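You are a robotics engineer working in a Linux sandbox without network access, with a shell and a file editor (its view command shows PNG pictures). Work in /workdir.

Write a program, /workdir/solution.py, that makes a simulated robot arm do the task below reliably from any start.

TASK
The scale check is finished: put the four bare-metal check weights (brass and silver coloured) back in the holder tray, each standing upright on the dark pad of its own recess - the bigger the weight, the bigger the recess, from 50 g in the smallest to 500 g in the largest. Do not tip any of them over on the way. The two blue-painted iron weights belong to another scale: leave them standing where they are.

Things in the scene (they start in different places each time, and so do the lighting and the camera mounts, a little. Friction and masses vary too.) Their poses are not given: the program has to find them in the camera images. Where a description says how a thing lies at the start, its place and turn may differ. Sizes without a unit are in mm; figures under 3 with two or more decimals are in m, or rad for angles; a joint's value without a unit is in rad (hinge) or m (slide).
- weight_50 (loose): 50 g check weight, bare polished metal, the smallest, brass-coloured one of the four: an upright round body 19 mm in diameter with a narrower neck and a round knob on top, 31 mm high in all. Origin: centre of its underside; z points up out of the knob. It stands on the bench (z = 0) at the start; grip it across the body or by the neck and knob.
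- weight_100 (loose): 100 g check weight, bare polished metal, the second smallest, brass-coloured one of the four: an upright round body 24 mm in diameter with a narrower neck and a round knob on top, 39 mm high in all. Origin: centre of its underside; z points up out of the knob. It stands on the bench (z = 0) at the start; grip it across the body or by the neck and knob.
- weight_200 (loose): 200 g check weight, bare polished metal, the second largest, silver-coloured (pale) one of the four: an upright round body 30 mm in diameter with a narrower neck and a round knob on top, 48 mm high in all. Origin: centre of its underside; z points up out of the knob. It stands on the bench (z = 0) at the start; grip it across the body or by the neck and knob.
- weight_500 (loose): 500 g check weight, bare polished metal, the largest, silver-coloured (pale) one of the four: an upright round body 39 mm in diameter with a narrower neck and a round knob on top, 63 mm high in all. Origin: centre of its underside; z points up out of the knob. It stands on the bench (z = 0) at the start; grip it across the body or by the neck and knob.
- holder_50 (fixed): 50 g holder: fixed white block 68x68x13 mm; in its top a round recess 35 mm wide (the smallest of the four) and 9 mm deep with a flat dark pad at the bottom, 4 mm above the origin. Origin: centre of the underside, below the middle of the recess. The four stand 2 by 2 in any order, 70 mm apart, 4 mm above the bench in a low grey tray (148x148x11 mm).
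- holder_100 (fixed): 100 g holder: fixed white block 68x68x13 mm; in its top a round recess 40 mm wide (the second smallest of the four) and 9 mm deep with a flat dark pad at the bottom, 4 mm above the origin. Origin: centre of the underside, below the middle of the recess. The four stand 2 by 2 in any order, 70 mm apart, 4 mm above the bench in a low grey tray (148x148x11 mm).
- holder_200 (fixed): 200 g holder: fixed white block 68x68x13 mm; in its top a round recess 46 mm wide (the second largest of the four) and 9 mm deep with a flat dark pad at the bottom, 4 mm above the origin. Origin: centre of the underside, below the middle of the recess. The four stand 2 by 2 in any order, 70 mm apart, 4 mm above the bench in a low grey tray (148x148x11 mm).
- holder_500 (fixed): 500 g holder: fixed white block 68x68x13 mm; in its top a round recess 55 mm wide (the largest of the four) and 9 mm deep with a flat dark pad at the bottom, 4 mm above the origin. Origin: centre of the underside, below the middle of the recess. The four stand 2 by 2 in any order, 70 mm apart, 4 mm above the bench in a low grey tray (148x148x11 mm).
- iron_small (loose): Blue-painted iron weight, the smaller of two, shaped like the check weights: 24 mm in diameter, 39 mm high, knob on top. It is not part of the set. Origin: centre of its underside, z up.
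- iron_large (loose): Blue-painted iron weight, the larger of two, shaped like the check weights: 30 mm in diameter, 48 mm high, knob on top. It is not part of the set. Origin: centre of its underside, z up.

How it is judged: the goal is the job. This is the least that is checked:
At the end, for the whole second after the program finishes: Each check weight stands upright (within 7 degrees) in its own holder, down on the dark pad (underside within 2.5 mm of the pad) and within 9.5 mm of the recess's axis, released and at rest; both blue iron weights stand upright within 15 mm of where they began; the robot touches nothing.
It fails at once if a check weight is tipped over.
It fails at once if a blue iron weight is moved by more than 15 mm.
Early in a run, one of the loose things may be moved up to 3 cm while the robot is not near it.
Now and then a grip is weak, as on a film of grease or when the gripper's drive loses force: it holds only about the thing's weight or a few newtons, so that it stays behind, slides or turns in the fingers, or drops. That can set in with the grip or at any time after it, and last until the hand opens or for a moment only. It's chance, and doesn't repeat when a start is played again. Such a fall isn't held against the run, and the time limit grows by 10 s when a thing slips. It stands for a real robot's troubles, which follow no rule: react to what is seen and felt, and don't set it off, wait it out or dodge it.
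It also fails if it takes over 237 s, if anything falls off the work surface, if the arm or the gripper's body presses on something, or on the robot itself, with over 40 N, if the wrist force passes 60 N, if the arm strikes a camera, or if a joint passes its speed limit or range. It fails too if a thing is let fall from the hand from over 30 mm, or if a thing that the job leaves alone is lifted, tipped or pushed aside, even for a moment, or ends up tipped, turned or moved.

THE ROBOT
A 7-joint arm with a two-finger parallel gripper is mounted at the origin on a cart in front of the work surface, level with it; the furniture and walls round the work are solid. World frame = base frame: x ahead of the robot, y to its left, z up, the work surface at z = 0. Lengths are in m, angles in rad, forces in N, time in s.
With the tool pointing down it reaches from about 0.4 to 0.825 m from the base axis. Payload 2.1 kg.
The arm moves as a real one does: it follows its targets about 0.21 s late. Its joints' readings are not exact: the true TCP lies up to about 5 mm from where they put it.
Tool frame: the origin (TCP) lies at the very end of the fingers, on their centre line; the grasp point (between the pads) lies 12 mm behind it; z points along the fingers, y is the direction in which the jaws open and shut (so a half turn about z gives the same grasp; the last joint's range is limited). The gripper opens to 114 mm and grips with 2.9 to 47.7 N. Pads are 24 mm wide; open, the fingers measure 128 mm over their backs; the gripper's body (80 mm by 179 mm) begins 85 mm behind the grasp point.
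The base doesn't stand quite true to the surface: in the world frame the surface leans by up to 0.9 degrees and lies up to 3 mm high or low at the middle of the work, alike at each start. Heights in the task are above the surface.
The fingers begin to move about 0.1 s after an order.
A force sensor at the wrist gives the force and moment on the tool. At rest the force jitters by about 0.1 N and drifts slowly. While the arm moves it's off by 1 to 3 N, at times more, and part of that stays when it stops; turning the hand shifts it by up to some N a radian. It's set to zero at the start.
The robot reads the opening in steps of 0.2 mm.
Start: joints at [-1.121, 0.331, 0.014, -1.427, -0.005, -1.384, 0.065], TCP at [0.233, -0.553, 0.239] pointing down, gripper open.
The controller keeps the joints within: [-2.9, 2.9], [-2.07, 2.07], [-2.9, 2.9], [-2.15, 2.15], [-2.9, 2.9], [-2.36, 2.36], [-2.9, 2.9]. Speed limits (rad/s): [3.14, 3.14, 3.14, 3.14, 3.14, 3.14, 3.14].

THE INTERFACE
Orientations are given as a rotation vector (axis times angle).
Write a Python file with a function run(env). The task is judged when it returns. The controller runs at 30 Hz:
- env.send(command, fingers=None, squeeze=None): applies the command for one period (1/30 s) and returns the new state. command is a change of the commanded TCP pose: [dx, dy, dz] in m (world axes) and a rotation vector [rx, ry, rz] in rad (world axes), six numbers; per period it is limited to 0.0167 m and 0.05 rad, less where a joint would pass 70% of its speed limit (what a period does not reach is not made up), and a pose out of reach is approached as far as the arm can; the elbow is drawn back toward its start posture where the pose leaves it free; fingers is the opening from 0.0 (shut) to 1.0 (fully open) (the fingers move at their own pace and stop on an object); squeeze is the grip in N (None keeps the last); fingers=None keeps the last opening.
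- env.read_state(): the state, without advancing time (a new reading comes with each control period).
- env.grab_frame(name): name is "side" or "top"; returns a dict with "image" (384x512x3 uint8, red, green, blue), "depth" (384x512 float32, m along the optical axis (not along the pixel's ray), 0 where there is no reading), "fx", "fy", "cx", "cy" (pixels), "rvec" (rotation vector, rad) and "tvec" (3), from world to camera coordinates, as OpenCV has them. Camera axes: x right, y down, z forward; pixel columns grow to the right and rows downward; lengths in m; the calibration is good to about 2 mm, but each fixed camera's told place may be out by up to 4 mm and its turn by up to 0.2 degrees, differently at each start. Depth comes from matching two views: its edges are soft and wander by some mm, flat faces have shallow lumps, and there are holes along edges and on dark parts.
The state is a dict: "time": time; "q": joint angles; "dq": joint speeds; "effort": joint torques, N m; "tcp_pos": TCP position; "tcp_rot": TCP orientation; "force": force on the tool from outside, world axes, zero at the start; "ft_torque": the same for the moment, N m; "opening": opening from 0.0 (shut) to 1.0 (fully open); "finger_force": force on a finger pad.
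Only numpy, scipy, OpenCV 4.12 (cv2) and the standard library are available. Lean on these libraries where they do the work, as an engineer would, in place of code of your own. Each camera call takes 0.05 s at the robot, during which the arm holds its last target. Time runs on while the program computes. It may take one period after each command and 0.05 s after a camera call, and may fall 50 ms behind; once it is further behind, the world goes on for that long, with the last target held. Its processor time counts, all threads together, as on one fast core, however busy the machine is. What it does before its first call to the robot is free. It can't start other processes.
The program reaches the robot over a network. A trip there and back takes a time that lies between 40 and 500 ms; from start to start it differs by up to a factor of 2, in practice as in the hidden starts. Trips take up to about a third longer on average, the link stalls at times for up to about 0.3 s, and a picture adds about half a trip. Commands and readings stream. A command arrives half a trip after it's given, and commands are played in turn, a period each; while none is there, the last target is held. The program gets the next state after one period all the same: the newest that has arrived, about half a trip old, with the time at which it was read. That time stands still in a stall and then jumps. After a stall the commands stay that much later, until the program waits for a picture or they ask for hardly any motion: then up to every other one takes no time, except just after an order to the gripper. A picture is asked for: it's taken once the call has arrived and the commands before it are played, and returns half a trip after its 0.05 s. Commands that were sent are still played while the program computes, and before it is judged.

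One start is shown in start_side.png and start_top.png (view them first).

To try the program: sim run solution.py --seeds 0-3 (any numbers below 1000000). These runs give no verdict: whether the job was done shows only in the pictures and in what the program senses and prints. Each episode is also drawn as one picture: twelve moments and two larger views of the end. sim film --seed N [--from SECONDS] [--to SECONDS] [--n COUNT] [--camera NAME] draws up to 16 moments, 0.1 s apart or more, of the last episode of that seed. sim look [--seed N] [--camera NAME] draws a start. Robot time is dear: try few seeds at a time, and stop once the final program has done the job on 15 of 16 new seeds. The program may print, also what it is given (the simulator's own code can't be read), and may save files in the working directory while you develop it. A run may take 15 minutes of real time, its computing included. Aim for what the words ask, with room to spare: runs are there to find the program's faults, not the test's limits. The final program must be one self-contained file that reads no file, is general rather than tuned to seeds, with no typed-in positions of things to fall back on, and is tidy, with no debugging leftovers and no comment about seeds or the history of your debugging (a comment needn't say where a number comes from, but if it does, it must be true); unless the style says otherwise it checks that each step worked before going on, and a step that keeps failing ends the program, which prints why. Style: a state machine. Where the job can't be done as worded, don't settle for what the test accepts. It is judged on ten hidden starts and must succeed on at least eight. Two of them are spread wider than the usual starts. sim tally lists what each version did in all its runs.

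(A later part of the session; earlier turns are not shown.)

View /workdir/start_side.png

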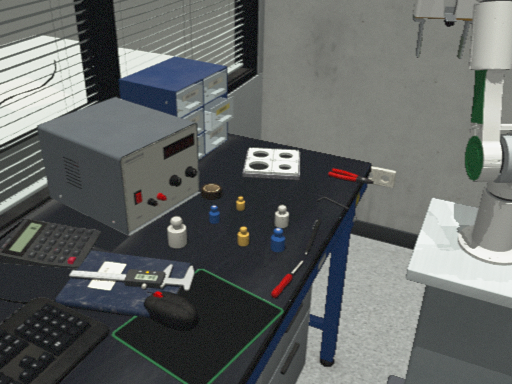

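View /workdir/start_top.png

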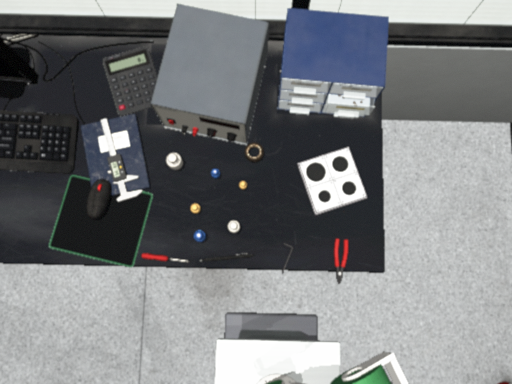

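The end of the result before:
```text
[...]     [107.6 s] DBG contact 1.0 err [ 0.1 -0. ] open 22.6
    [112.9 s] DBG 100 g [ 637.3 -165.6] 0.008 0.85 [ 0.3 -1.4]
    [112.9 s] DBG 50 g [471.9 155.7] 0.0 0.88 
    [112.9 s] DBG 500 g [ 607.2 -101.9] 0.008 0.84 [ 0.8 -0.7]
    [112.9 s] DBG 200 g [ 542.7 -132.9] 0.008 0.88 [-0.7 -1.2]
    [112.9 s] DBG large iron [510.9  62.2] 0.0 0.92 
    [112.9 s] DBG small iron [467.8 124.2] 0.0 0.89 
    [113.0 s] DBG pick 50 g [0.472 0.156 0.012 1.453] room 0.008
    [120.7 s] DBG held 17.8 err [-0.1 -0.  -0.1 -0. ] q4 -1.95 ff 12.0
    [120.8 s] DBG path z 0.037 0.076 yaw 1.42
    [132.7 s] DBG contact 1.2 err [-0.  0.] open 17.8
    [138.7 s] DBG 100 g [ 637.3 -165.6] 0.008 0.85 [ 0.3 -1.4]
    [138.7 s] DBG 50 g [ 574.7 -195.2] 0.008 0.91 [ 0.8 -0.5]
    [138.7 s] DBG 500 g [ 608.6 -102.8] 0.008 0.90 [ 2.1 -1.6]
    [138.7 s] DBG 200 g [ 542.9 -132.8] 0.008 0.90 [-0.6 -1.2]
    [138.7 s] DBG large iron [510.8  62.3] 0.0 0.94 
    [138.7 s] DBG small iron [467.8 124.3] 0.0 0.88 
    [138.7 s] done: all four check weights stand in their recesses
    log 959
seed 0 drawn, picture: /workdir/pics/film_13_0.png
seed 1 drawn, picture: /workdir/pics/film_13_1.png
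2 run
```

View /workdir/pics/film_13_0.png

```bash
cd /workdir; cat > pl.py <<'E'
import pickle,sys,numpy as np
L,F=pickle.load(open(f'data/r{sys.argv[1]}.pkl','rb')); a,b,k=map(float,sys.argv[2:5]); np.set_printoptions(suppress=True,linewidth=200)
for t,p,s in [l for l in L if a<=l[2]['time']<=b][::int(k)]:
    print('%.2f'%s['time'],(t*1e3).round(1),((p-t)*1e3).round(1),s['force'].round(1),'%.1f %.1f'%(s['opening']*114,s['finger_force']))
E
python3 pl.py 76248 2 33 8; echo; python3 pl.py 76248 65 73.2 4;echo; python3 pl.py 76248 108 111.2 3; echo; python3 pl.py 76248 44 62 8
```

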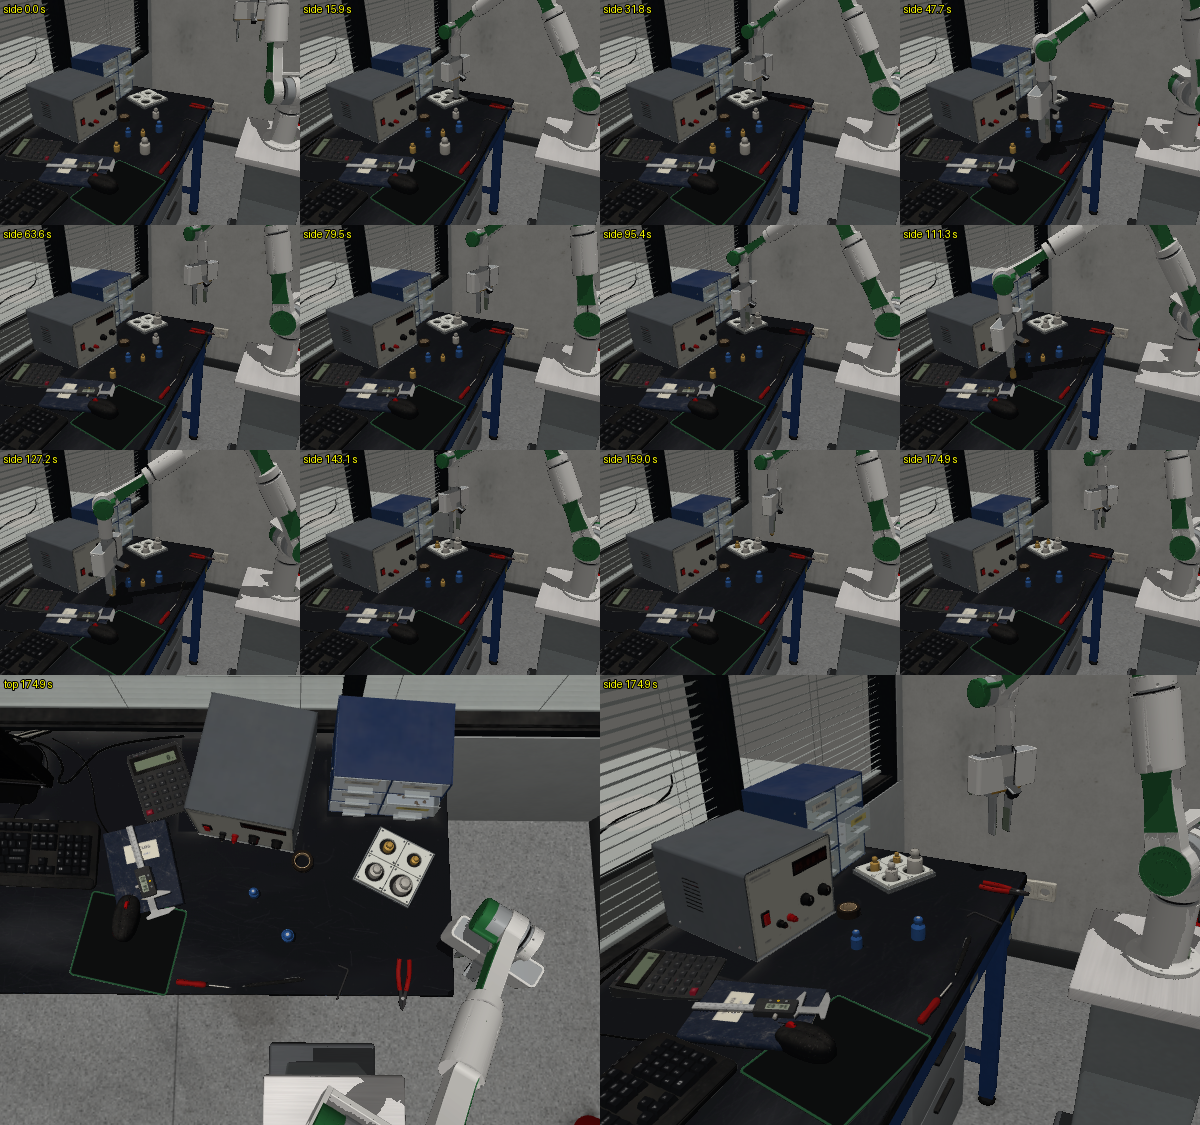

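```text
2.30 [  235.4  -553.9   230.2 -1171.8] [0. 0. 0. 0.] [-0.1  0.3 -0.3] 114.1 0.0
2.64 [  235.7  -553.5   230.  -1170.9] [-0.4 -0.4  0.1 -0.9] [ 0.1  0.2 -0.6] 114.1 0.0
2.86 [  251.1  -536.4   224.2 -1131.5] [-16.4 -18.9   7.9 -40.5] [-0.3 -0.  -0.1] 114.1 0.0
3.19 [  285.6  -498.    211.  -1043.2] [ -50.5  -55.8   20.8 -125.4] [-0.3 -0.5  0. ] 84.8 0.0
3.39 [ 322.4 -457.   197.  -948.8] [ -79.9  -87.2   31.4 -199.1] [-1.1 -0.4  0.2] 57.8 0.0
3.69 [ 359.3 -415.9  182.9 -854.3] [ -81.5  -91.    32.9 -205.9] [-0.6 -0.5 -0. ] 17.2 0.0
3.92 [ 396.2 -374.9  168.9 -759.9] [ -85.4  -95.6   34.5 -216.1] [-1.1  0.4 -0.5] 0.5 0.0
4.20 [ 433.1 -333.8  154.8 -665.5] [ -85.7  -95.9   34.4 -216.7] [-0.1 -0.6  0.6] 0.5 0.0
4.50 [ 469.9 -292.8  140.8 -571. ] [ -81.2  -90.9   32.7 -205.1] [-1.   0.  -0.7] 0.5 0.0
4.70 [ 506.8 -251.8  126.8 -476.6] [ -90.3 -101.4   38.1 -228.7] [-1.5 -0.9  0.2] 0.5 0.0
4.99 [ 543.7 -210.7  112.7 -382.2] [ -87.   -97.4   35.4 -219.8] [-0.4  0.   0. ] 0.5 0.0
5.22 [ 577.6 -172.9   99.8 -295.2] [ -90.5  -98.4   34.1 -223.8] [-0.7 -1.  -0.3] 0.5 0.0
5.53 [ 590.1 -159.    94.7 -263.2] [ -54.9  -61.    22.2 -135.9] [-1.4 -0.4  0.4] 0.5 0.0
5.84 [ 590.1 -159.    80.  -263.2] [-19.8 -21.9  24.  -46.6] [-1.1 -0.9 -0.5] 0.5 0.0
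6.09 [ 590.1 -159.    55.5 -263.2] [-3.3 -1.2 42.2 -2.1] [-1.6  0.1 -0.4] 0.5 0.0
6.39 [ 590.1 -159.    50.  -263.2] [-0.2 -4.8 34.7 -4.9] [-1.9 -0.7 -0.1] 0.5 0.0
6.63 [ 590.1 -159.    50.  -263.2] [-1.8 -3.6 13.1 -3.6] [-2.  -0.4 -0.3] 0.5 0.0
6.91 [ 590.1 -159.    50.  -263.2] [-0.6  1.7  3.5  4.7] [-2.1 -0.   0.2] 0.5 0.0
7.18 [ 590.1 -159.    46.7 -263.2] [-3.5 -3.3  5.  -3.3] [-2.  -0.2  0.1] 0.5 0.0
7.46 [ 590.1 -159.    36.  -263.2] [-3.  -0.4 15.2  0.9] [-1.8 -0.3 -0.2] 0.5 0.0
7.70 [ 590.1 -159.    25.6 -263.2] [-1.7 -1.4 23.6 -0.3] [-1.9 -0.1 -0.3] 0.5 0.0
7.97 [ 590.1 -159.    25.  -263.2] [ 0.1 -1.8 16.1 -0.4] [-2.2 -0.6 -0.1] 0.5 0.0
8.24 [ 590.1 -159.    25.  -263.2] [-1.3 -1.5  6.6 -0.3] [-2.  -0.5  0.1] 0.5 0.0
8.51 [ 590.1 -159.    25.  -263.2] [-1.8 -1.4  2.5 -0.2] [-1.8 -0.1 -0. ] 0.5 0.0
8.79 [ 590.1 -159.    25.  -263.2] [-2.7 -1.2  1.7 -0.2] [-1.7 -0.4 -0.1] 0.5 0.0
8.98 [ 590.1 -159.    25.  -263.2] [-3.3 -1.1  1.2 -0.1] [-2.1 -0.5  0.1] 0.5 0.0
9.32 [ 590.1 -159.    25.  -263.2] [-2.2 -1.3  2.  -0.2] [-1.9 -0.4  0. ] 0.5 0.0
9.57 [ 590.1 -159.    25.  -263.2] [-1.9 -1.4  2.1 -0.2] [-1.8 -0.5  0. ] 0.5 0.0
9.82 [ 588.6 -160.2   26.8 -263.4] [-0.3 -0.2  0.4 -0. ] [-1.8 -0.5 -0.1] 0.5 0.0
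10.12 [ 590.1 -159.    25.  -263.2] [-1.8 -1.4  2.2 -0.2] [-1.9 -0.5 -0. ] 0.5 0.0
10.38 [ 590.1 -159.    25.  -263.2] [-1.2 -1.1  1.5 -0.1] [-2.  -0.4 -0.1] 0.5 0.0
10.64 [ 590.1 -159.    24.8 -263.2] [-0.1 -0.1  0.4  0.1] [-1.9 -0.5 -0.1] 0.5 0.0
10.92 [ 590.1 -159.    22.9 -263.2] [ 0.  -0.   2.1 -0.2] [-1.8 -0.3  0.1] 0.5 0.0
11.17 [ 590.1 -159.    21.  -263.2] [ 0.1 -0.   3.8 -0.1] [-2.2 -0.3 -0.1] 0.5 0.0
11.44 [ 590.1 -159.    19.2 -263.2] [ 0.3 -0.1  4.2 -0. ] [-2.  -0.5 -0.4] 0.5 0.0
11.70 [ 590.1 -159.    17.3 -263.2] [ 0.7 -0.2  4.6 -0. ] [-1.9 -0.5 -0.1] 0.5 0.0
11.96 [ 590.1 -159.    15.4 -263.2] [ 1.2 -0.3  4.8 -0. ] [-1.4 -0.4 -0.2] 0.5 0.0
12.24 [ 590.1 -159.    13.6 -263.2] [ 0.7 -0.1  4.6 -0. ] [-1.8 -0.2 -0.1] 0.5 0.0
12.53 [ 590.1 -159.    11.7 -263.2] [ 0.2 -0.   4.  -0. ] [-1.8 -0.1 -0.1] 0.5 0.0
12.75 [ 590.1 -159.     9.8 -263.2] [ 0.1 -0.   4.3 -0. ] [-2.  -0.3  0.2] 0.5 0.0
13.04 [ 590.1 -159.     8.  -263.2] [ 0.  -0.   4.1 -0. ] [-1.6 -0.5  0.2] 0.5 0.0
13.32 [ 590.1 -159.     6.1 -263.2] [ 0. -0.  4. -0.] [-1.9 -0.8 -0. ] 0.5 0.0
13.57 [ 590.1 -159.     9.5 -263.2] [ 0.  -0.  -0.   0.3] [-2.2  0.1  6.8] 0.5 3.5
13.85 [ 590.2 -159.    13.5 -262.9] [-0.   0.  -4.1  0. ] [-2.9  0.4 13. ] 0.5 6.5
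14.10 [ 590.2 -159.    13.5 -262.9] [-0.   0.  -4.1 -0.1] [-2.3 -0.   9.7] 0.5 4.7
14.31 [ 590.2 -159.    13.5 -262.9] [-0.   0.  -4.   1.7] [ 0.  -0.8  2.1] 0.5 1.0
14.63 [ 590.2 -159.    13.5 -262.9] [-2.1  0.4 -2.6  1.7] [-1.9 -0.7 -0.3] 0.5 0.0
14.89 [ 590.2 -159.    13.5 -262.9] [-0.4  0.1 -0.5  0.5] [-1.8 -0.5  0. ] 0.5 0.0
15.18 [ 592.  -159.5   13.5 -262.9] [-1.8  0.5 -0.   0.1] [-2.  -0.3 -0. ] 0.5 0.0
15.42 [ 593.8 -160.    13.5 -262.9] [-3.2  0.9  0.4 -0.2] [-2.3 -0.6 -0. ] 0.5 0.0
15.72 [ 595.6 -160.5   13.5 -262.9] [-2.7  0.8  2.1 -0.4] [-1.4 -0.2  0.1] 0.5 0.0
15.93 [ 597.4 -160.9   13.5 -262.9] [-3.4  1.1  1.   0.1] [-1.8  0.  -0.2] 0.5 0.0
16.24 [ 599.2 -161.4   13.5 -262.9] [-3.4  1.2  0.1  0.3] [-1.9 -0.4  0.1] 0.5 0.0
16.51 [ 601.  -161.9   13.5 -262.9] [-3.5  1.4  0.   0.4] [-1.7 -0.1 -0.1] 0.5 0.0
16.73 [ 602.8 -162.4   13.5 -262.9] [-4.   1.   0.1 -0.5] [-2.  -0.  -0.3] 0.5 0.0
17.04 [ 604.6 -162.9   13.5 -262.9] [-3.8  0.6  0.  -0.6] [-2.  -0.6  0.3] 0.5 0.0
17.27 [ 606.4 -163.4   13.5 -262.9] [-3.9  0.9  0.  -0.2] [-1.9 -0.5 -0.1] 0.5 0.0
17.58 [ 608.2 -163.9   13.5 -262.9] [-4.1  1.  -0.  -0.2] [-2.3 -0.6 -0.4] 0.5 0.0
17.80 [ 610.  -164.3   13.5 -262.9] [-5.8  1.5  0.  -0.1] [-3.1  0.2  0.9] 0.5 0.6
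18.10 [ 602.8 -162.4   13.5 -262.9] [ 1.7 -0.5 -0.1 -4.3] [-8.5  2.1  6.3] 0.5 3.7
18.35 [ 592.5 -159.6   13.5 -262.9] [12.  -3.3 -0.1 -4.2] [-10.2   2.4   7.5] 0.5 4.5
18.65 [ 586.8 -158.1   13.5 -262.9] [17.5 -4.7 -0.7 -2.8] [-2.3  0.1  0. ] 0.5 0.2
18.89 [ 586.8 -158.1   13.5 -262.9] [ 9.4 -2.8 -0.9 -1.2] [-1.3 -0.5  0.1] 0.5 0.0
19.12 [ 586.8 -158.1   13.5 -262.9] [ 2.4 -0.7 -0.1 -0.4] [-2.  -0.5  0.2] 0.5 0.0
19.42 [ 586.6 -158.    13.5 -262.9] [ 0.7 -0.1  0.1  0.1] [-1.9 -0.4 -0.2] 0.5 0.0
19.72 [ 584.8 -157.5   13.5 -262.9] [ 2.2 -0.6  0.   0. ] [-1.8 -0.2  0.1] 0.5 0.0
19.98 [ 583.  -157.1   13.5 -262.9] [ 3.7 -1.  -0.  -0. ] [-1.9 -0.4  0. ] 0.5 0.0
20.23 [ 581.2 -156.6   13.5 -262.9] [ 3.4 -0.9  0.  -0. ] [-1.9 -0.4 -0.2] 0.5 0.0
20.52 [ 579.4 -156.1   13.5 -262.9] [ 3.5 -0.9  0.  -0. ] [-1.7 -0.5 -0.1] 0.5 0.0
20.73 [ 577.6 -155.6   13.5 -262.9] [ 4.  -1.1  0.  -0. ] [-1.8 -0.1 -0.1] 0.5 0.0
21.02 [ 575.8 -155.1   13.5 -262.9] [ 3.7 -1.   0.  -0. ] [-1.9 -0.2 -0. ] 0.5 0.0
21.27 [ 573.9 -154.6   13.5 -262.9] [ 4.1 -1.1  0.  -0. ] [-1.7 -0.2  0.2] 0.5 0.0
21.58 [ 572.1 -154.1   13.5 -262.9] [ 4.2 -1.1  0.1  0.2] [-1.  -0.3 -0.9] 0.5 0.4
21.78 [ 576.2 -155.2   13.5 -262.9] [0.  0.1 0.3 4.8] [ 1.6 -1.1 -2.4] 0.5 1.6
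22.12 [ 585.5 -157.7   13.5 -262.9] [-9.5  2.6  0.5  3.5] [ 5.3 -2.8 -5.2] 0.5 3.4
22.38 [ 590.3 -159.    13.5 -262.9] [-14.2   4.1   1.    3.1] [ 2.3 -1.1 -3.7] 0.5 2.0
22.65 [ 590.3 -159.    13.5 -262.9] [-9.4  2.4  0.8 -0.2] [-2.2 -0.4  0.1] 0.5 0.0
22.92 [ 590.3 -159.    13.5 -262.9] [-1.6  0.4  0.1 -0.1] [-1.9 -0.2  0.2] 0.5 0.0
23.18 [ 590.4 -158.6   13.5 -262.9] [-0.4 -0.5 -0.  -0.2] [-2.1 -0.5 -0.1] 0.5 0.0
23.42 [ 590.9 -156.8   13.5 -262.9] [-0.7 -2.3  0.  -0.1] [-2.  -0.3  0. ] 0.5 0.0
23.70 [ 591.4 -155.    13.5 -262.9] [-1.1 -4.1  0.  -0.5] [-2.1 -0.5  0.2] 0.5 0.0
23.99 [ 591.9 -153.2   13.5 -262.9] [-1.3 -5.   0.  -2. ] [-2.  -0.4 -0.2] 0.5 0.0
24.06 [ 592.3 -151.4   13.5 -262.9] [-1.5 -5.7  0.  -1.3] [-1.9 -0.3 -0.6] 0.5 0.0
24.50 [ 592.6 -150.2   13.5 -262.9] [-0.9 -3.3  0.   0.1] [-2.1 -0.5 -0. ] 0.5 0.0
24.78 [ 593.1 -148.4   13.5 -262.9] [-1.  -4.   0.  -0.1] [-2.4 -0.1  0. ] 0.5 0.0
25.05 [ 593.6 -146.6   13.5 -262.9] [-1.1 -4.1  0.   0. ] [-1.8 -0.5 -0.2] 0.5 0.0
25.32 [ 594.1 -144.8   13.5 -262.9] [-1.2 -4.1 -0.1  0. ] [-2.  -0.4 -0. ] 0.5 0.0
25.56 [ 594.6 -143.    13.5 -262.9] [-1.1 -4.4  0.   0. ] [-2.  -0.3 -0.1] 0.5 0.0
25.78 [ 595.1 -141.2   13.5 -262.9] [-1.2 -4.7  0.  -0. ] [-1.9 -0.2  0.3] 0.5 0.0
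26.12 [ 595.6 -139.4   13.5 -262.9] [-1.1 -4.2  0.  -0. ] [-1.7 -0.6  0.2] 0.5 0.0
26.34 [ 596.  -137.6   13.5 -262.9] [-1.2 -4.5  0.1 -0. ] [-1.9 -0.6 -0.2] 0.5 0.0
26.65 [ 596.5 -135.8   13.5 -262.9] [-1.1 -4.3 -0.  -0. ] [-2.  -0.5 -0.2] 0.5 0.1
26.90 [ 597.  -134.    13.5 -262.9] [-1.5 -5.7  0.   1.2] [-2.4 -1.9 -0.4] 0.5 0.5
27.17 [ 597.  -134.    13.5 -262.9] [-1.5 -5.7  0.1  0. ] [-2.1 -2.5 -1.1] 0.5 1.0
27.41 [ 597.1 -133.8   13.5 -262.9] [-1.6 -5.8  0.2 -2.9] [-2.2 -4.4 -1.7] 0.5 1.9
27.70 [ 593.7 -146.3   13.5 -262.9] [ 1.8  6.8  0.2 -3.3] [-2.5 -6.  -1.9] 0.5 2.7
27.98 [ 590.9 -156.6   13.5 -262.9] [ 4.6 17.1  0.1 -1.9] [-2.5 -4.1 -1. ] 0.5 1.8
28.23 [ 589.7 -161.    13.5 -262.9] [ 5.8 21.3 -0.2  6.6] [-2.3 -1.4  0.7] 0.5 0.3
28.42 [ 589.7 -161.    13.5 -262.9] [ 4.7 15.7 -0.5  3.2] [-2.6 -0.2  0.3] 0.5 0.0
28.73 [ 589.7 -161.    13.5 -262.9] [ 1.1  1.9 -0.1 -1. ] [-1.9  0.  -0.2] 0.5 0.0
29.05 [ 589.6 -161.4   13.5 -262.9] [ 0.8  0.7 -0.1 -0.2] [-2.  -0.1  0. ] 0.5 0.0
29.27 [ 589.1 -163.3   13.5 -262.9] [ 1.1  2.3 -0.1 -0.1] [-1.8 -0.4 -0.1] 0.5 0.0
29.55 [ 588.7 -165.1   13.5 -262.9] [ 0.9  3.4 -0.4 -0. ] [-2.  -0.1 -0.3] 0.5 0.0
29.83 [ 588.2 -166.9   13.5 -262.9] [ 1.   3.4 -0.1  0. ] [-1.8  0.  -0.1] 0.5 0.0
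30.12 [ 587.7 -168.7   13.5 -262.9] [1.  3.4 0.  0.2] [-1.8 -0.3  0.1] 0.5 0.0
30.38 [ 587.2 -170.5   13.5 -262.9] [ 0.9  3.3  0.  -0. ] [-1.5 -0.2 -0.3] 0.5 0.0
30.65 [ 586.7 -172.3   13.5 -262.9] [1.1 3.9 0.  0.1] [-1.7 -0.2 -0. ] 0.5 0.0
30.93 [ 586.2 -174.1   13.5 -262.9] [ 1.1  4.  -0.   0.2] [-1.9 -0.4  0.3] 0.5 0.0
31.18 [ 585.7 -175.9   13.5 -262.9] [ 1.2  4.7 -0.   0.1] [-1.7 -0.3  0.1] 0.5 0.0
31.44 [ 585.3 -177.7   13.5 -262.9] [ 1.1  4.3 -0.   0.1] [-1.8 -0.3  0.1] 0.5 0.0
31.70 [ 584.8 -179.5   13.5 -262.9] [ 1.   4.3 -0.1 -0. ] [-1.6  0.3  0.1] 0.5 0.2
31.82 [ 584.3 -181.1   13.5 -262.9] [ 1.4  5.8 -0.1  2.2] [-1.5  0.2  0.3] 0.5 0.3
32.23 [ 585.8 -175.6   13.5 -262.9] [-0.2  0.  -0.1  2.3] [-0.6  4.5  1.9] 0.5 2.3
32.48 [ 588.3 -166.2   13.5 -262.9] [-2.7 -9.4 -0.2  3.1] [-0.4  6.2  3.4] 0.5 3.1
32.79 [ 590.1 -159.    12.6 -262.9] [ -4.9 -17.8  -0.6  -0.2] [-2.2 -0.1  0.2] 0.5 0.2

65.01 [ 415.6 -274.9   95.  -586.5] [ -2.9  -7.5   0.  -13.7] [-1.4 -0.1  0.1] 57.0 0.0
65.17 [ 421.5 -259.8   95.  -559.1] [ -8.8 -22.6   0.  -41.1] [-1.3  0.   0.1] 57.0 0.0
65.30 [ 430.5 -236.8   95.  -517.2] [-17.8 -45.6   0.  -82.7] [-1.1 -0.2  0.3] 52.4 0.0
65.47 [ 440.8 -210.3   95.  -469. ] [ -27.3  -69.2   -0.  -126. ] [-1.2  0.1 -0.2] 48.1 0.0
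65.57 [ 451.2 -183.8   95.  -420.9] [ -34.1  -86.4    0.  -157.6] [-1.2 -0.5  0.8] 48.0 0.0
65.57 [ 461.6 -157.3   95.  -372.8] [ -44.4 -112.8    0.  -205.8] [-1.2 -0.5  0.8] 48.0 0.0
65.85 [ 471.9 -130.9   95.  -324.6] [ -38.1  -98.8    0.  -179.7] [-0.8  0.4  0.4] 48.0 0.0
65.92 [ 482.3 -104.4   95.  -276.5] [ -45.  -117.     0.  -212.4] [-1.5  1.2 -0.4] 48.0 0.0
66.09 [ 492.7  -77.9   95.  -228.3] [ -51.5 -131.2    0.1 -238.3] [-1.9 -0.9  0.2] 48.0 0.0
66.28 [ 503.   -51.4   95.  -180.2] [ -52.5 -134.8    0.1 -245.6] [-2.3 -0.3  0.5] 48.0 0.0
66.38 [ 513.3  -25.3   95.  -132.6] [ -48.9 -127.5   -0.1 -231. ] [-1.8  0.5 -0.3] 48.0 0.0
66.53 [521.1  -5.4  95.  -96.4] [ -49.4 -127.1   -0.2 -230.6] [-2.2 -0.4 -0.1] 48.0 0.0
66.61 [525.5   6.   95.  -75.7] [ -45.6 -112.7    0.  -205.1] [-1.4 -0.1  0.1] 48.0 0.0
66.72 [526.3   8.   95.  -72.1] [ -39.8 -100.1    0.3 -181.7] [-1.  -1.1  0.5] 48.0 0.0
66.91 [526.3   8.   95.  -72.1] [ -23.9  -62.1    0.3 -112.3] [-1.9  1.5  0.4] 48.0 0.0
67.05 [526.3   8.   95.  -72.1] [-13.5 -35.7   0.1 -64.1] [-1.3 -0.5 -0.5] 48.0 0.0
67.21 [526.3   8.   95.  -72.1] [ -5.2 -12.3  -0.  -22.2] [-1.9 -0.   0.3] 48.0 0.0
67.30 [526.3   8.   95.  -72.1] [ -2.6  -5.8  -0.  -10.3] [-2.4 -0.7  0.1] 48.0 0.0
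67.47 [526.3   8.   95.  -72.1] [-0.5 -0.7 -0.  -0.9] [-2.2 -0.2  0.2] 48.0 0.0
67.61 [526.3   8.   95.  -72.1] [-0.1 -0.3 -0.  -0.4] [-2.3 -0.4  0. ] 48.0 0.0
67.72 [526.3   8.   93.  -72.1] [ 0.  -1.7  2.  -2.9] [-2.  -0.9 -0.1] 48.0 0.0
67.87 [526.3   8.   86.  -72.1] [ 0.  -1.   9.  -1.8] [-1.9 -0.4  0.2] 48.0 0.0
67.97 [526.3   8.   78.  -72.1] [ 0.  -0.6 17.  -1.1] [-2.1 -0.8  0.4] 48.0 0.0
68.14 [526.3   8.   70.  -72.1] [ 0.  -0.1 25.  -0.2] [-2.3 -0.6  0.2] 48.0 0.0
68.27 [526.3   8.   62.  -72.1] [-0.2 -0.  32.4  0. ] [-2.6 -1.   0.2] 48.0 0.0
68.40 [526.3   8.   54.  -72.1] [ 1.9  0.2 38.1  0. ] [-1.9 -0.7  0.1] 48.0 0.0
68.53 [526.3   8.   46.  -72.1] [ 1.9  0.2 39.7  0.1] [-1.9 -0.7  0.3] 48.0 0.0
68.67 [526.3   8.   38.  -72.1] [ 0.9  0.1 39.   0. ] [-1.8 -0.5  0.1] 48.0 0.0
68.80 [526.3   8.   30.  -72.1] [ 0.5  0.1 39.4  0. ] [-2.  -0.5 -0. ] 48.0 0.0
68.92 [526.3   8.   22.  -72.1] [ 0.3  0.  39.8  0. ] [-2.4 -0.6  0.3] 48.0 0.0
69.04 [526.3   8.   15.6 -72.1] [ 0.2  0.  39.1  0. ] [-2.6 -0.2  0. ] 48.0 0.0
69.12 [526.3   8.   15.  -72.1] [ 0.1  0.  32.7  0. ] [-2.5 -0.6  0. ] 48.0 0.0
69.31 [526.3   8.   15.  -72.1] [ 0.1  0.  26.7  0. ] [-2.3 -0.6  0.2] 48.0 0.0
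69.43 [526.3   8.   15.  -72.1] [ 0.1  0.  16.2  0. ] [-1.5 -0.3 -0.1] 48.0 0.0
69.60 [526.3   8.   15.  -72.1] [-0.   0.   6.7  0. ] [-2.  -0.4 -0. ] 48.0 0.0
69.67 [526.3   8.   15.  -72.1] [-0.1  0.   3.7  0. ] [-1.7 -0.7  0. ] 48.0 0.0
69.87 [526.3   8.   15.  -72.1] [ 0.  -0.   0.8  0. ] [-1.8 -0.5  0. ] 48.0 0.0
70.01 [526.3   8.   15.  -72.1] [ 0.1 -0.   0.3  0. ] [-1.9 -0.4  0.2] 48.0 0.0
70.11 [526.3   8.   15.  -72.1] [-0.1 -0.   0.1  0. ] [-1.9 -0.3  0. ] 48.0 0.0
70.27 [526.3   8.   15.  -72.1] [-0.3 -0.  -0.1  0. ] [-2.  -0.8  0.2] 48.0 0.0
70.41 [526.3   8.   15.  -72.1] [-0.5 -0.1 -0.3 -0. ] [-2.1 -0.5  0.2] 48.0 0.0
70.51 [526.3   8.   15.  -72.1] [-0.7 -0.1 -0.4 -0. ] [-1.9 -0.3  0.3] 48.0 0.0
70.62 [526.3   8.   15.  -72.1] [-0.8 -0.1 -0.4 -0. ] [-1.9 -0.4  0.5] 48.0 0.0
70.82 [526.3   8.   15.  -72.1] [-1.1 -0.1 -0.6 -0. ] [-2.1 -0.6  0.3] 39.6 0.0
70.89 [526.3   8.   15.  -72.1] [-1.2 -0.1 -0.6 -0. ] [-2.1 -0.5  0.2] 35.8 0.0
71.07 [526.3   8.   15.  -72.1] [-0.6 -0.1 -0.3  0.2] [-2.2 -0.6 -0.3] 29.1 20.0
71.20 [526.3   8.   15.  -72.1] [-0.6 -0.1 -0.3  0.1] [-2.2 -0.7 -0.8] 29.1 20.0
71.35 [526.3   8.   15.  -72.1] [-0.6 -0.1 -0.3  0. ] [-2.2 -0.4 -0.9] 29.1 20.0
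71.52 [526.3   8.   16.  -72.1] [-0.5  0.  -1.2  0.2] [-2.1 -0.6 -0.9] 29.1 20.0
71.64 [526.3   8.   19.7 -72.1] [-0.4  0.  -4.8  0.2] [-2.3 -0.6 -1.1] 29.1 20.0
71.71 [526.3   8.   25.8 -72.1] [ -0.4   0.  -10.9   0.2] [-2.1 -0.6 -1.3] 29.1 20.0
71.91 [526.3   8.   32.5 -72.1] [ -0.3   0.  -17.5   0.1] [-2.1 -0.7 -1.1] 29.1 20.0
72.03 [526.3   8.   39.2 -72.1] [ -0.    0.  -23.9   0.1] [-2.2 -0.7 -1.4] 29.1 20.0
72.16 [526.3   8.   45.8 -72.1] [  0.2   0.  -29.9   0.1] [-2.2 -0.4 -2. ] 29.0 20.0
72.33 [526.3   8.   51.4 -72.1] [ -0.3  -0.1 -31.   -0. ] [-1.8 -0.9 -1.5] 28.3 20.0
72.44 [526.3   8.   54.  -72.1] [ -0.2  -0.1 -23.8   0. ] [-2.1  0.1 12.7] 21.6 21.0
72.60 [526.3   8.   54.  -72.1] [  4.2  -0.4 -11.4   5.2] [-1.9 -0.5 11.6] 8.0 4.5
72.73 [526.3   8.   54.  -72.1] [ 3.3  0.8 -7.4  1.4] [-2.1 -0.4 -0. ] 0.5 0.0
72.85 [526.3   8.   54.  -72.1] [ 0.2 -0.5 -5.3 -0.9] [-2.1 -0.4  0.2] 0.5 0.0
72.92 [526.3   8.   54.  -72.1] [ 0.8 -0.1 -3.7 -0.3] [-2.2 -0.2 -0.3] 0.5 0.0
73.12 [526.3   8.   54.  -72.1] [ 0.2 -0.1 -1.8 -0.2] [-2.2 -0.4 -0.1] 0.5 0.0

108.16 [574.3 311.   13.  147.2] [-0.4 -0.3 -0.3  0. ] [-2.4 -1.2  0.6] 42.1 0.0
108.22 [574.3 311.   13.  147.2] [-0.9 -0.5 -0.6  0.1] [-2.4 -1.1  0.5] 42.1 0.0
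108.31 [574.3 311.   13.  147.2] [-1.  -0.6 -0.7  0.1] [-2.3 -0.9  0.4] 40.8 0.0
108.41 [574.3 311.   13.  147.2] [-1.1 -0.7 -0.8  0.1] [-2.5 -1.1  0.4] 39.4 0.0
108.53 [574.3 311.   13.  147.2] [-0.5 -0.4 -0.4  0. ] [-2.3 -0.7  0.4] 34.2 0.0
108.62 [574.3 311.   13.  147.2] [-0.4 -0.2 -0.3  0. ] [-2.5 -1.1  0.3] 29.8 0.0
108.73 [574.3 311.   13.  147.2] [-0.2 -0.1 -0.1  0. ] [-2.4 -0.7  0. ] 24.7 0.1
108.84 [574.3 311.   13.  147.2] [-0.2  0.1 -0.1  0.2] [-2.6 -0.9  0.1] 22.6 15.0
108.92 [574.3 311.   13.  147.2] [-0.2  0.1 -0.1  0.1] [-2.5 -0.8  0.1] 22.6 15.0
109.02 [574.3 311.   13.  147.2] [-0.2  0.1 -0.1  0.1] [-2.5 -0.9 -0.1] 23.1 4.0
109.12 [574.3 311.   13.  147.2] [-0.   0.1 -0.   0.1] [-2.7 -0.9  0. ] 23.1 3.5
109.24 [574.3 311.   13.  147.2] [ 0.1 -0.   0.  -0. ] [-2.4 -0.9 -0. ] 23.1 3.4
109.42 [574.3 311.   13.2 147.2] [ 0.1 -0.  -0.1 -0.1] [-2.4 -0.9 -0. ] 23.1 3.4
109.52 [574.3 311.   14.7 147.2] [ 0.1 -0.  -1.6 -0.1] [-2.5 -1.   0.1] 23.1 3.4
109.67 [574.3 311.   17.7 147.2] [ 0.1 -0.  -4.6 -0.1] [-2.4 -0.9 -0.1] 23.1 3.4
109.71 [574.3 311.   22.2 147.2] [ 0.1 -0.  -9.1 -0.1] [-2.5 -0.9  0.1] 23.1 3.4
109.85 [574.3 311.   27.2 147.2] [  0.1  -0.  -14.1  -0. ] [-2.5 -0.9  0. ] 23.1 3.4
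109.94 [574.3 311.   32.2 147.2] [  0.1  -0.  -19.1  -0. ] [-2.3 -1.  -0.1] 23.1 3.4
110.04 [574.3 311.   37.2 147.2] [ -0.   -0.1 -23.8  -0.1] [-2.4 -1.  -0.5] 23.1 3.4
110.15 [574.3 311.   41.5 147.2] [ -0.4  -0.2 -27.5   0. ] [-2.1 -0.8 -0.9] 22.9 3.4
110.25 [574.3 311.   44.2 147.2] [ -1.   -0.4 -27.9   0.1] [-2.3 -0.8 -0.3] 22.7 3.4
110.33 [574.3 311.   45.  147.2] [ -0.7  -0.4 -24.7   0.1] [-1.9 -0.7  2. ] 21.3 3.5
110.46 [574.3 311.   45.  147.2] [  0.5  -0.  -18.1   0.1] [-2.4 -0.7  2. ] 15.5 3.4
110.56 [574.3 311.   45.  147.2] [  0.7   0.  -11.3  -0.2] [-1.6 -1.3  3.5] 11.0 3.5
110.66 [574.3 311.   45.  147.2] [ 0.4 -0.2 -6.7 -0.5] [-2.  -0.4 -0.3] 1.8 0.0
110.77 [574.3 311.   45.  147.2] [-0.4 -0.1 -4.2  0. ] [-2.3 -1.5  0.2] 0.5 0.0
110.85 [574.3 311.   45.  147.2] [-0.3 -0.  -2.4  0.2] [-2.3 -0.6  0.1] 0.5 0.0
110.92 [574.3 311.   45.  147.2] [-0.2 -0.  -1.2  0.1] [-2.6 -0.9  0.2] 0.5 0.0
111.01 [574.3 311.   45.  147.2] [-0.2 -0.  -0.8  0.1] [-2.3 -0.6  0.1] 0.5 0.0
111.13 [574.3 311.   48.3 147.2] [-0.1 -0.  -3.7  0. ] [-2.3 -0.5  0.2] 0.5 0.0

44.02 [463.3 267.1  18.   86.6] [-1.3 -0.9 -0.8  0.1] [-2.1 -1.   0.2] 57.0 0.0
44.24 [463.3 267.1  18.   86.6] [-0.4 -0.3 -0.2  0. ] [-2.2 -1.  -0. ] 55.0 0.0
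44.53 [463.3 267.1  18.   86.6] [-0.  -0.1 -0.  -0. ] [-2.3 -0.8 -0.1] 40.8 0.0
44.83 [463.3 267.1  18.   86.6] [-0.3 -0.7  0.1  3.8] [-2.4 -1.4  0.4] 37.8 30.0
45.17 [463.3 267.1  19.7  86.6] [-0.3 -0.7 -1.6  1.3] [-2.1 -1.8  0.2] 37.8 30.0
45.44 [463.3 267.1  30.5  86.6] [ -0.3  -0.7 -12.4  -0.3] [-2.3 -2.2  0. ] 37.8 30.0
45.73 [463.3 267.1  43.8  86.6] [ -0.3   1.4 -25.4   0.7] [-2.1 -0.6 -4.6] 37.8 29.9
45.96 [463.3 267.1  57.2  86.6] [ -0.2   0.4 -28.7   0.4] [-2.2 -1.  -4.9] 37.8 29.9
46.25 [463.3 267.1  67.9  86.6] [  0.1   0.1 -25.6  -0. ] [-2.2 -0.9 -4.5] 37.8 29.9
46.46 [463.3 267.1  69.   86.6] [  0.1   0.  -16.1  -0.1] [-1.8 -0.3 -5.1] 37.8 29.9
46.75 [463.3 267.1  69.   86.6] [ 0.1  0.  -3.6 -0.1] [-2.4 -0.8 -4.2] 37.8 29.9
47.04 [462.7 266.5  69.   86.6] [ 0.5  0.5 -0.4 -0. ] [-2.3 -0.8 -4.5] 37.8 29.9
47.33 [452.5 256.4  69.   86.5] [10.9 10.7 -0.  -0. ] [-2.4 -0.6 -4.4] 37.8 29.9
47.52 [432.4 236.3  69.   86.5] [30.9 30.7  0.2  0.1] [-2.3 -1.  -4.8] 37.8 29.9
47.77 [413.8 213.8  69.   86.5] [45.4 48.8  1.3  0.3] [-2.  -0.6 -4.7] 37.8 29.9
48.13 [408.1 185.4  69.   86.4] [29.1 55.3  0.5 -0. ] [-2.2 -1.  -4.3] 37.8 29.9
48.36 [408.  156.1  69.   86.4] [ 9.6 62.5  0.4  1.6] [-2.4 -0.6 -4.2] 37.8 29.9
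48.65 [410.3 126.9  69.   86.4] [-1.3 64.4  0.3  2.6] [-2.2 -2.1 -4. ] 37.8 29.9
48.88 [417.3  98.5  69.   86.3] [-8.4 65.2  0.1 -1.6] [-2.4 -1.2 -4.7] 37.8 29.9
49.14 [423.4  69.8  69.   86.3] [-13.6  66.2   0.1  -0.4] [-3.1 -0.1 -4.2] 37.8 29.9
49.46 [426.8  40.8  69.   86.2] [-10.1  61.6   0.1   0.1] [-2.3 -1.3 -4.1] 37.8 29.9
49.63 [441.4  15.5  69.   86.2] [-21.3  67.    0.3   0.1] [-2.2 -0.6 -4.1] 37.8 29.9
49.93 [449.7 -12.4  69.   86.2] [-25.6  63.2  -0.3  -0. ] [-2.4 -0.4 -4.8] 37.8 29.9
50.23 [465.3 -36.9  69.   86.1] [-26.   56.9  -0.    0.3] [-2.1 -0.2 -4.1] 37.8 29.9
50.46 [485.8 -57.8  69.   86.1] [-38.9  56.5  -0.1   0.2] [-2.7 -0.4 -4.7] 37.8 29.9
50.73 [506.2 -78.2  73.   86.1] [-46.5  50.   -4.   -0.1] [-2.2 -0.3 -3.8] 37.8 29.9
51.02 [525.4 -97.4  84.   86. ] [-44.9  44.  -14.7  -2.1] [-2.3 -1.2 -4.5] 37.8 29.9
51.32 [ 546. -118.   86.   86.] [-44.3  44.2 -13.8  -0.5] [-1.8 -1.4 -4. ] 37.8 29.9
51.57 [ 566.8 -138.7   86.    85.9] [-46.8  47.4  -4.9  -0.4] [-2.1 -0.4 -4.3] 37.8 29.9
51.86 [ 585.1 -155.3   86.    85.9] [-43.   41.6  -0.5  -0. ] [-2.8 -1.4 -4.5] 37.8 29.9
52.06 [ 590.1 -159.    86.    85.9] [-32.6  29.7  -0.1   0. ] [-2.6 -0.4 -4.5] 37.8 29.9
52.39 [ 590.1 -159.    86.    85.9] [-8.9  7.1 -0.  -0.3] [-2.3 -1.3 -4.3] 37.8 29.9
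52.63 [ 590.1 -159.    86.    85.9] [-1.2  1.  -0.1  0.5] [-2.1 -1.1 -4.5] 37.8 29.9
52.86 [ 590.1 -159.    86.    85.9] [-0.3  0.4 -0.2  0.6] [-2.  -1.  -4.5] 37.8 29.9
53.19 [ 590.1 -159.    82.3   85.9] [ 0.6 -0.   2.7  0.3] [-2.2 -0.9 -4.4] 37.8 29.9
53.46 [ 590.1 -159.    78.5   85.9] [ 1.3 -0.3  7.5  0.2] [-2.5 -0.7 -3.9] 37.8 29.9
53.63 [ 590.1 -159.    74.8   85.9] [ 0.4 -0.1  9.4  0. ] [-2.3 -0.7 -4.4] 37.8 29.9
53.98 [ 590.1 -159.    71.1   85.9] [ 0.3 -0.1  9.7 -0. ] [-2.2 -1.2 -4.5] 37.8 29.9
54.25 [ 590.1 -159.    68.7   85.9] [ 0.4 -0.1  8.6 -0.1] [-2.4 -0.8 -4. ] 37.8 29.9
54.52 [ 590.1 -159.    65.    85.9] [ 0.1 -0.   7.2 -0. ] [-2.5 -0.8 -4.5] 37.8 29.9
54.79 [ 590.1 -159.    61.3   85.9] [ 0.1 -0.   8.  -0. ] [-2.3 -0.9 -4.3] 37.8 29.9
55.06 [ 590.1 -159.    57.5   85.9] [ 0.  -0.   8.2 -0. ] [-2.7 -0.9 -4.7] 37.8 29.9
55.32 [ 590.1 -159.    53.8   85.9] [ 0.  -0.   8.7 -0. ] [-2.2 -0.9 -4.3] 37.8 29.9
55.58 [ 590.1 -159.    50.1   85.9] [ 0.  -0.   8.8 -0. ] [-2.3 -0.9 -4.5] 37.8 29.9
55.83 [ 590.1 -159.    46.3   85.9] [ 0.  -0.   8.6 -0. ] [-2.4 -0.5 -4.5] 37.8 29.9
56.11 [ 590.1 -159.    42.6   85.9] [ 0.  -0.   8.5 -0. ] [-2.2 -1.1 -4.6] 37.8 29.9
56.38 [ 590.1 -159.    38.9   85.9] [ 0.  -0.   8.5 -0. ] [-2.  -1.2 -4.1] 37.8 29.9
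56.62 [ 590.1 -159.    35.1   85.9] [ 0.  -0.   8.8 -0. ] [-2.2 -1.  -4.2] 37.8 29.9
56.88 [ 590.1 -159.    32.    85.9] [ 0.  -0.   8.2 -0. ] [-2.6 -0.8 -4.3] 37.8 29.9
57.16 [ 590.1 -159.    32.    85.9] [ 0.  -0.   4.4 -0. ] [-2.2 -0.8 -4.2] 37.8 29.9
57.43 [ 590.1 -159.    31.8   85.9] [-0.  0.  1. -0.] [-2.1 -0.7 -4.3] 37.8 29.9
57.68 [ 590.1 -159.    30.2   85.9] [ 0.  -0.   1.9 -0. ] [-2.3 -1.  -4.4] 37.8 29.9
57.99 [ 590.1 -159.    28.6   85.9] [ 0.  -0.   3.2 -0. ] [-2.1 -0.8 -4.4] 37.8 29.9
58.23 [ 590.1 -159.    27.    85.9] [ 0.  -0.   3.7 -0. ] [-2.2 -1.  -4.3] 37.8 29.9
58.49 [ 590.1 -159.    25.4   85.9] [ 0.  -0.   3.7 -0. ] [-2.3 -0.7 -4.2] 37.8 29.9
58.79 [ 590.1 -159.    23.8   85.9] [ 0.  -0.   3.5 -0. ] [-2.1 -0.7 -3.1] 37.8 29.9
59.01 [ 590.1 -159.    22.2   85.9] [ 0.1 -0.   4.9 -0.6] [-2.2 -0.1  0.6] 37.8 30.0
59.29 [ 590.1 -159.    27.1   85.9] [ 0.1  0.  -0.1 -0.4] [-4.1  0.5  8.9] 37.8 30.0
59.56 [ 590.1 -159.    27.1   85.9] [ 0.1  0.  -0.2 -0.5] [-5.1  0.8 12.2] 37.8 30.0
59.83 [ 590.1 -159.    27.1   85.9] [ 0.4  0.3 -1.5 -0.6] [-2.3 -0.9 -0. ] 40.9 0.0
60.12 [ 590.1 -159.    27.1   85.9] [ 0.1 -0.3 -1.4 -1. ] [-2.2 -1.   0. ] 52.2 0.0
60.38 [ 590.1 -159.    28.8   85.9] [-0.2 -0.  -3.  -0.4] [-2.4 -0.6 -0.1] 57.0 0.0
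60.66 [ 590.1 -159.    54.7   85.9] [ -0.1   0.1 -27.9  -0.2] [-2.2 -1.1 -0.1] 57.0 0.0
60.91 [ 590.1 -159.    86.4   85.9] [ -1.8   0.4 -56.7   0.1] [-1.9 -0.6 -0.2] 57.0 0.0
61.19 [ 590.1 -159.    95.    85.9] [ -0.4   0.  -39.1   0.2] [-2.4 -0.6 -0.2] 57.0 0.0
61.40 [ 581.5 -165.    95.    52.5] [  8.9   6.  -15.3  33.7] [-3.1 -1.   0.8] 57.0 0.0
61.69 [ 547.2 -188.8   95.   -80. ] [ 42.6  29.7  -1.4 164.8] [-2.4 -0.6 -0.6] 57.0 0.0
61.96 [ 503.7 -219.1   95.  -248.1] [ 76.5  54.4   0.9 291.5] [-1.6  0.5 -0.1] 57.0 0.0
```

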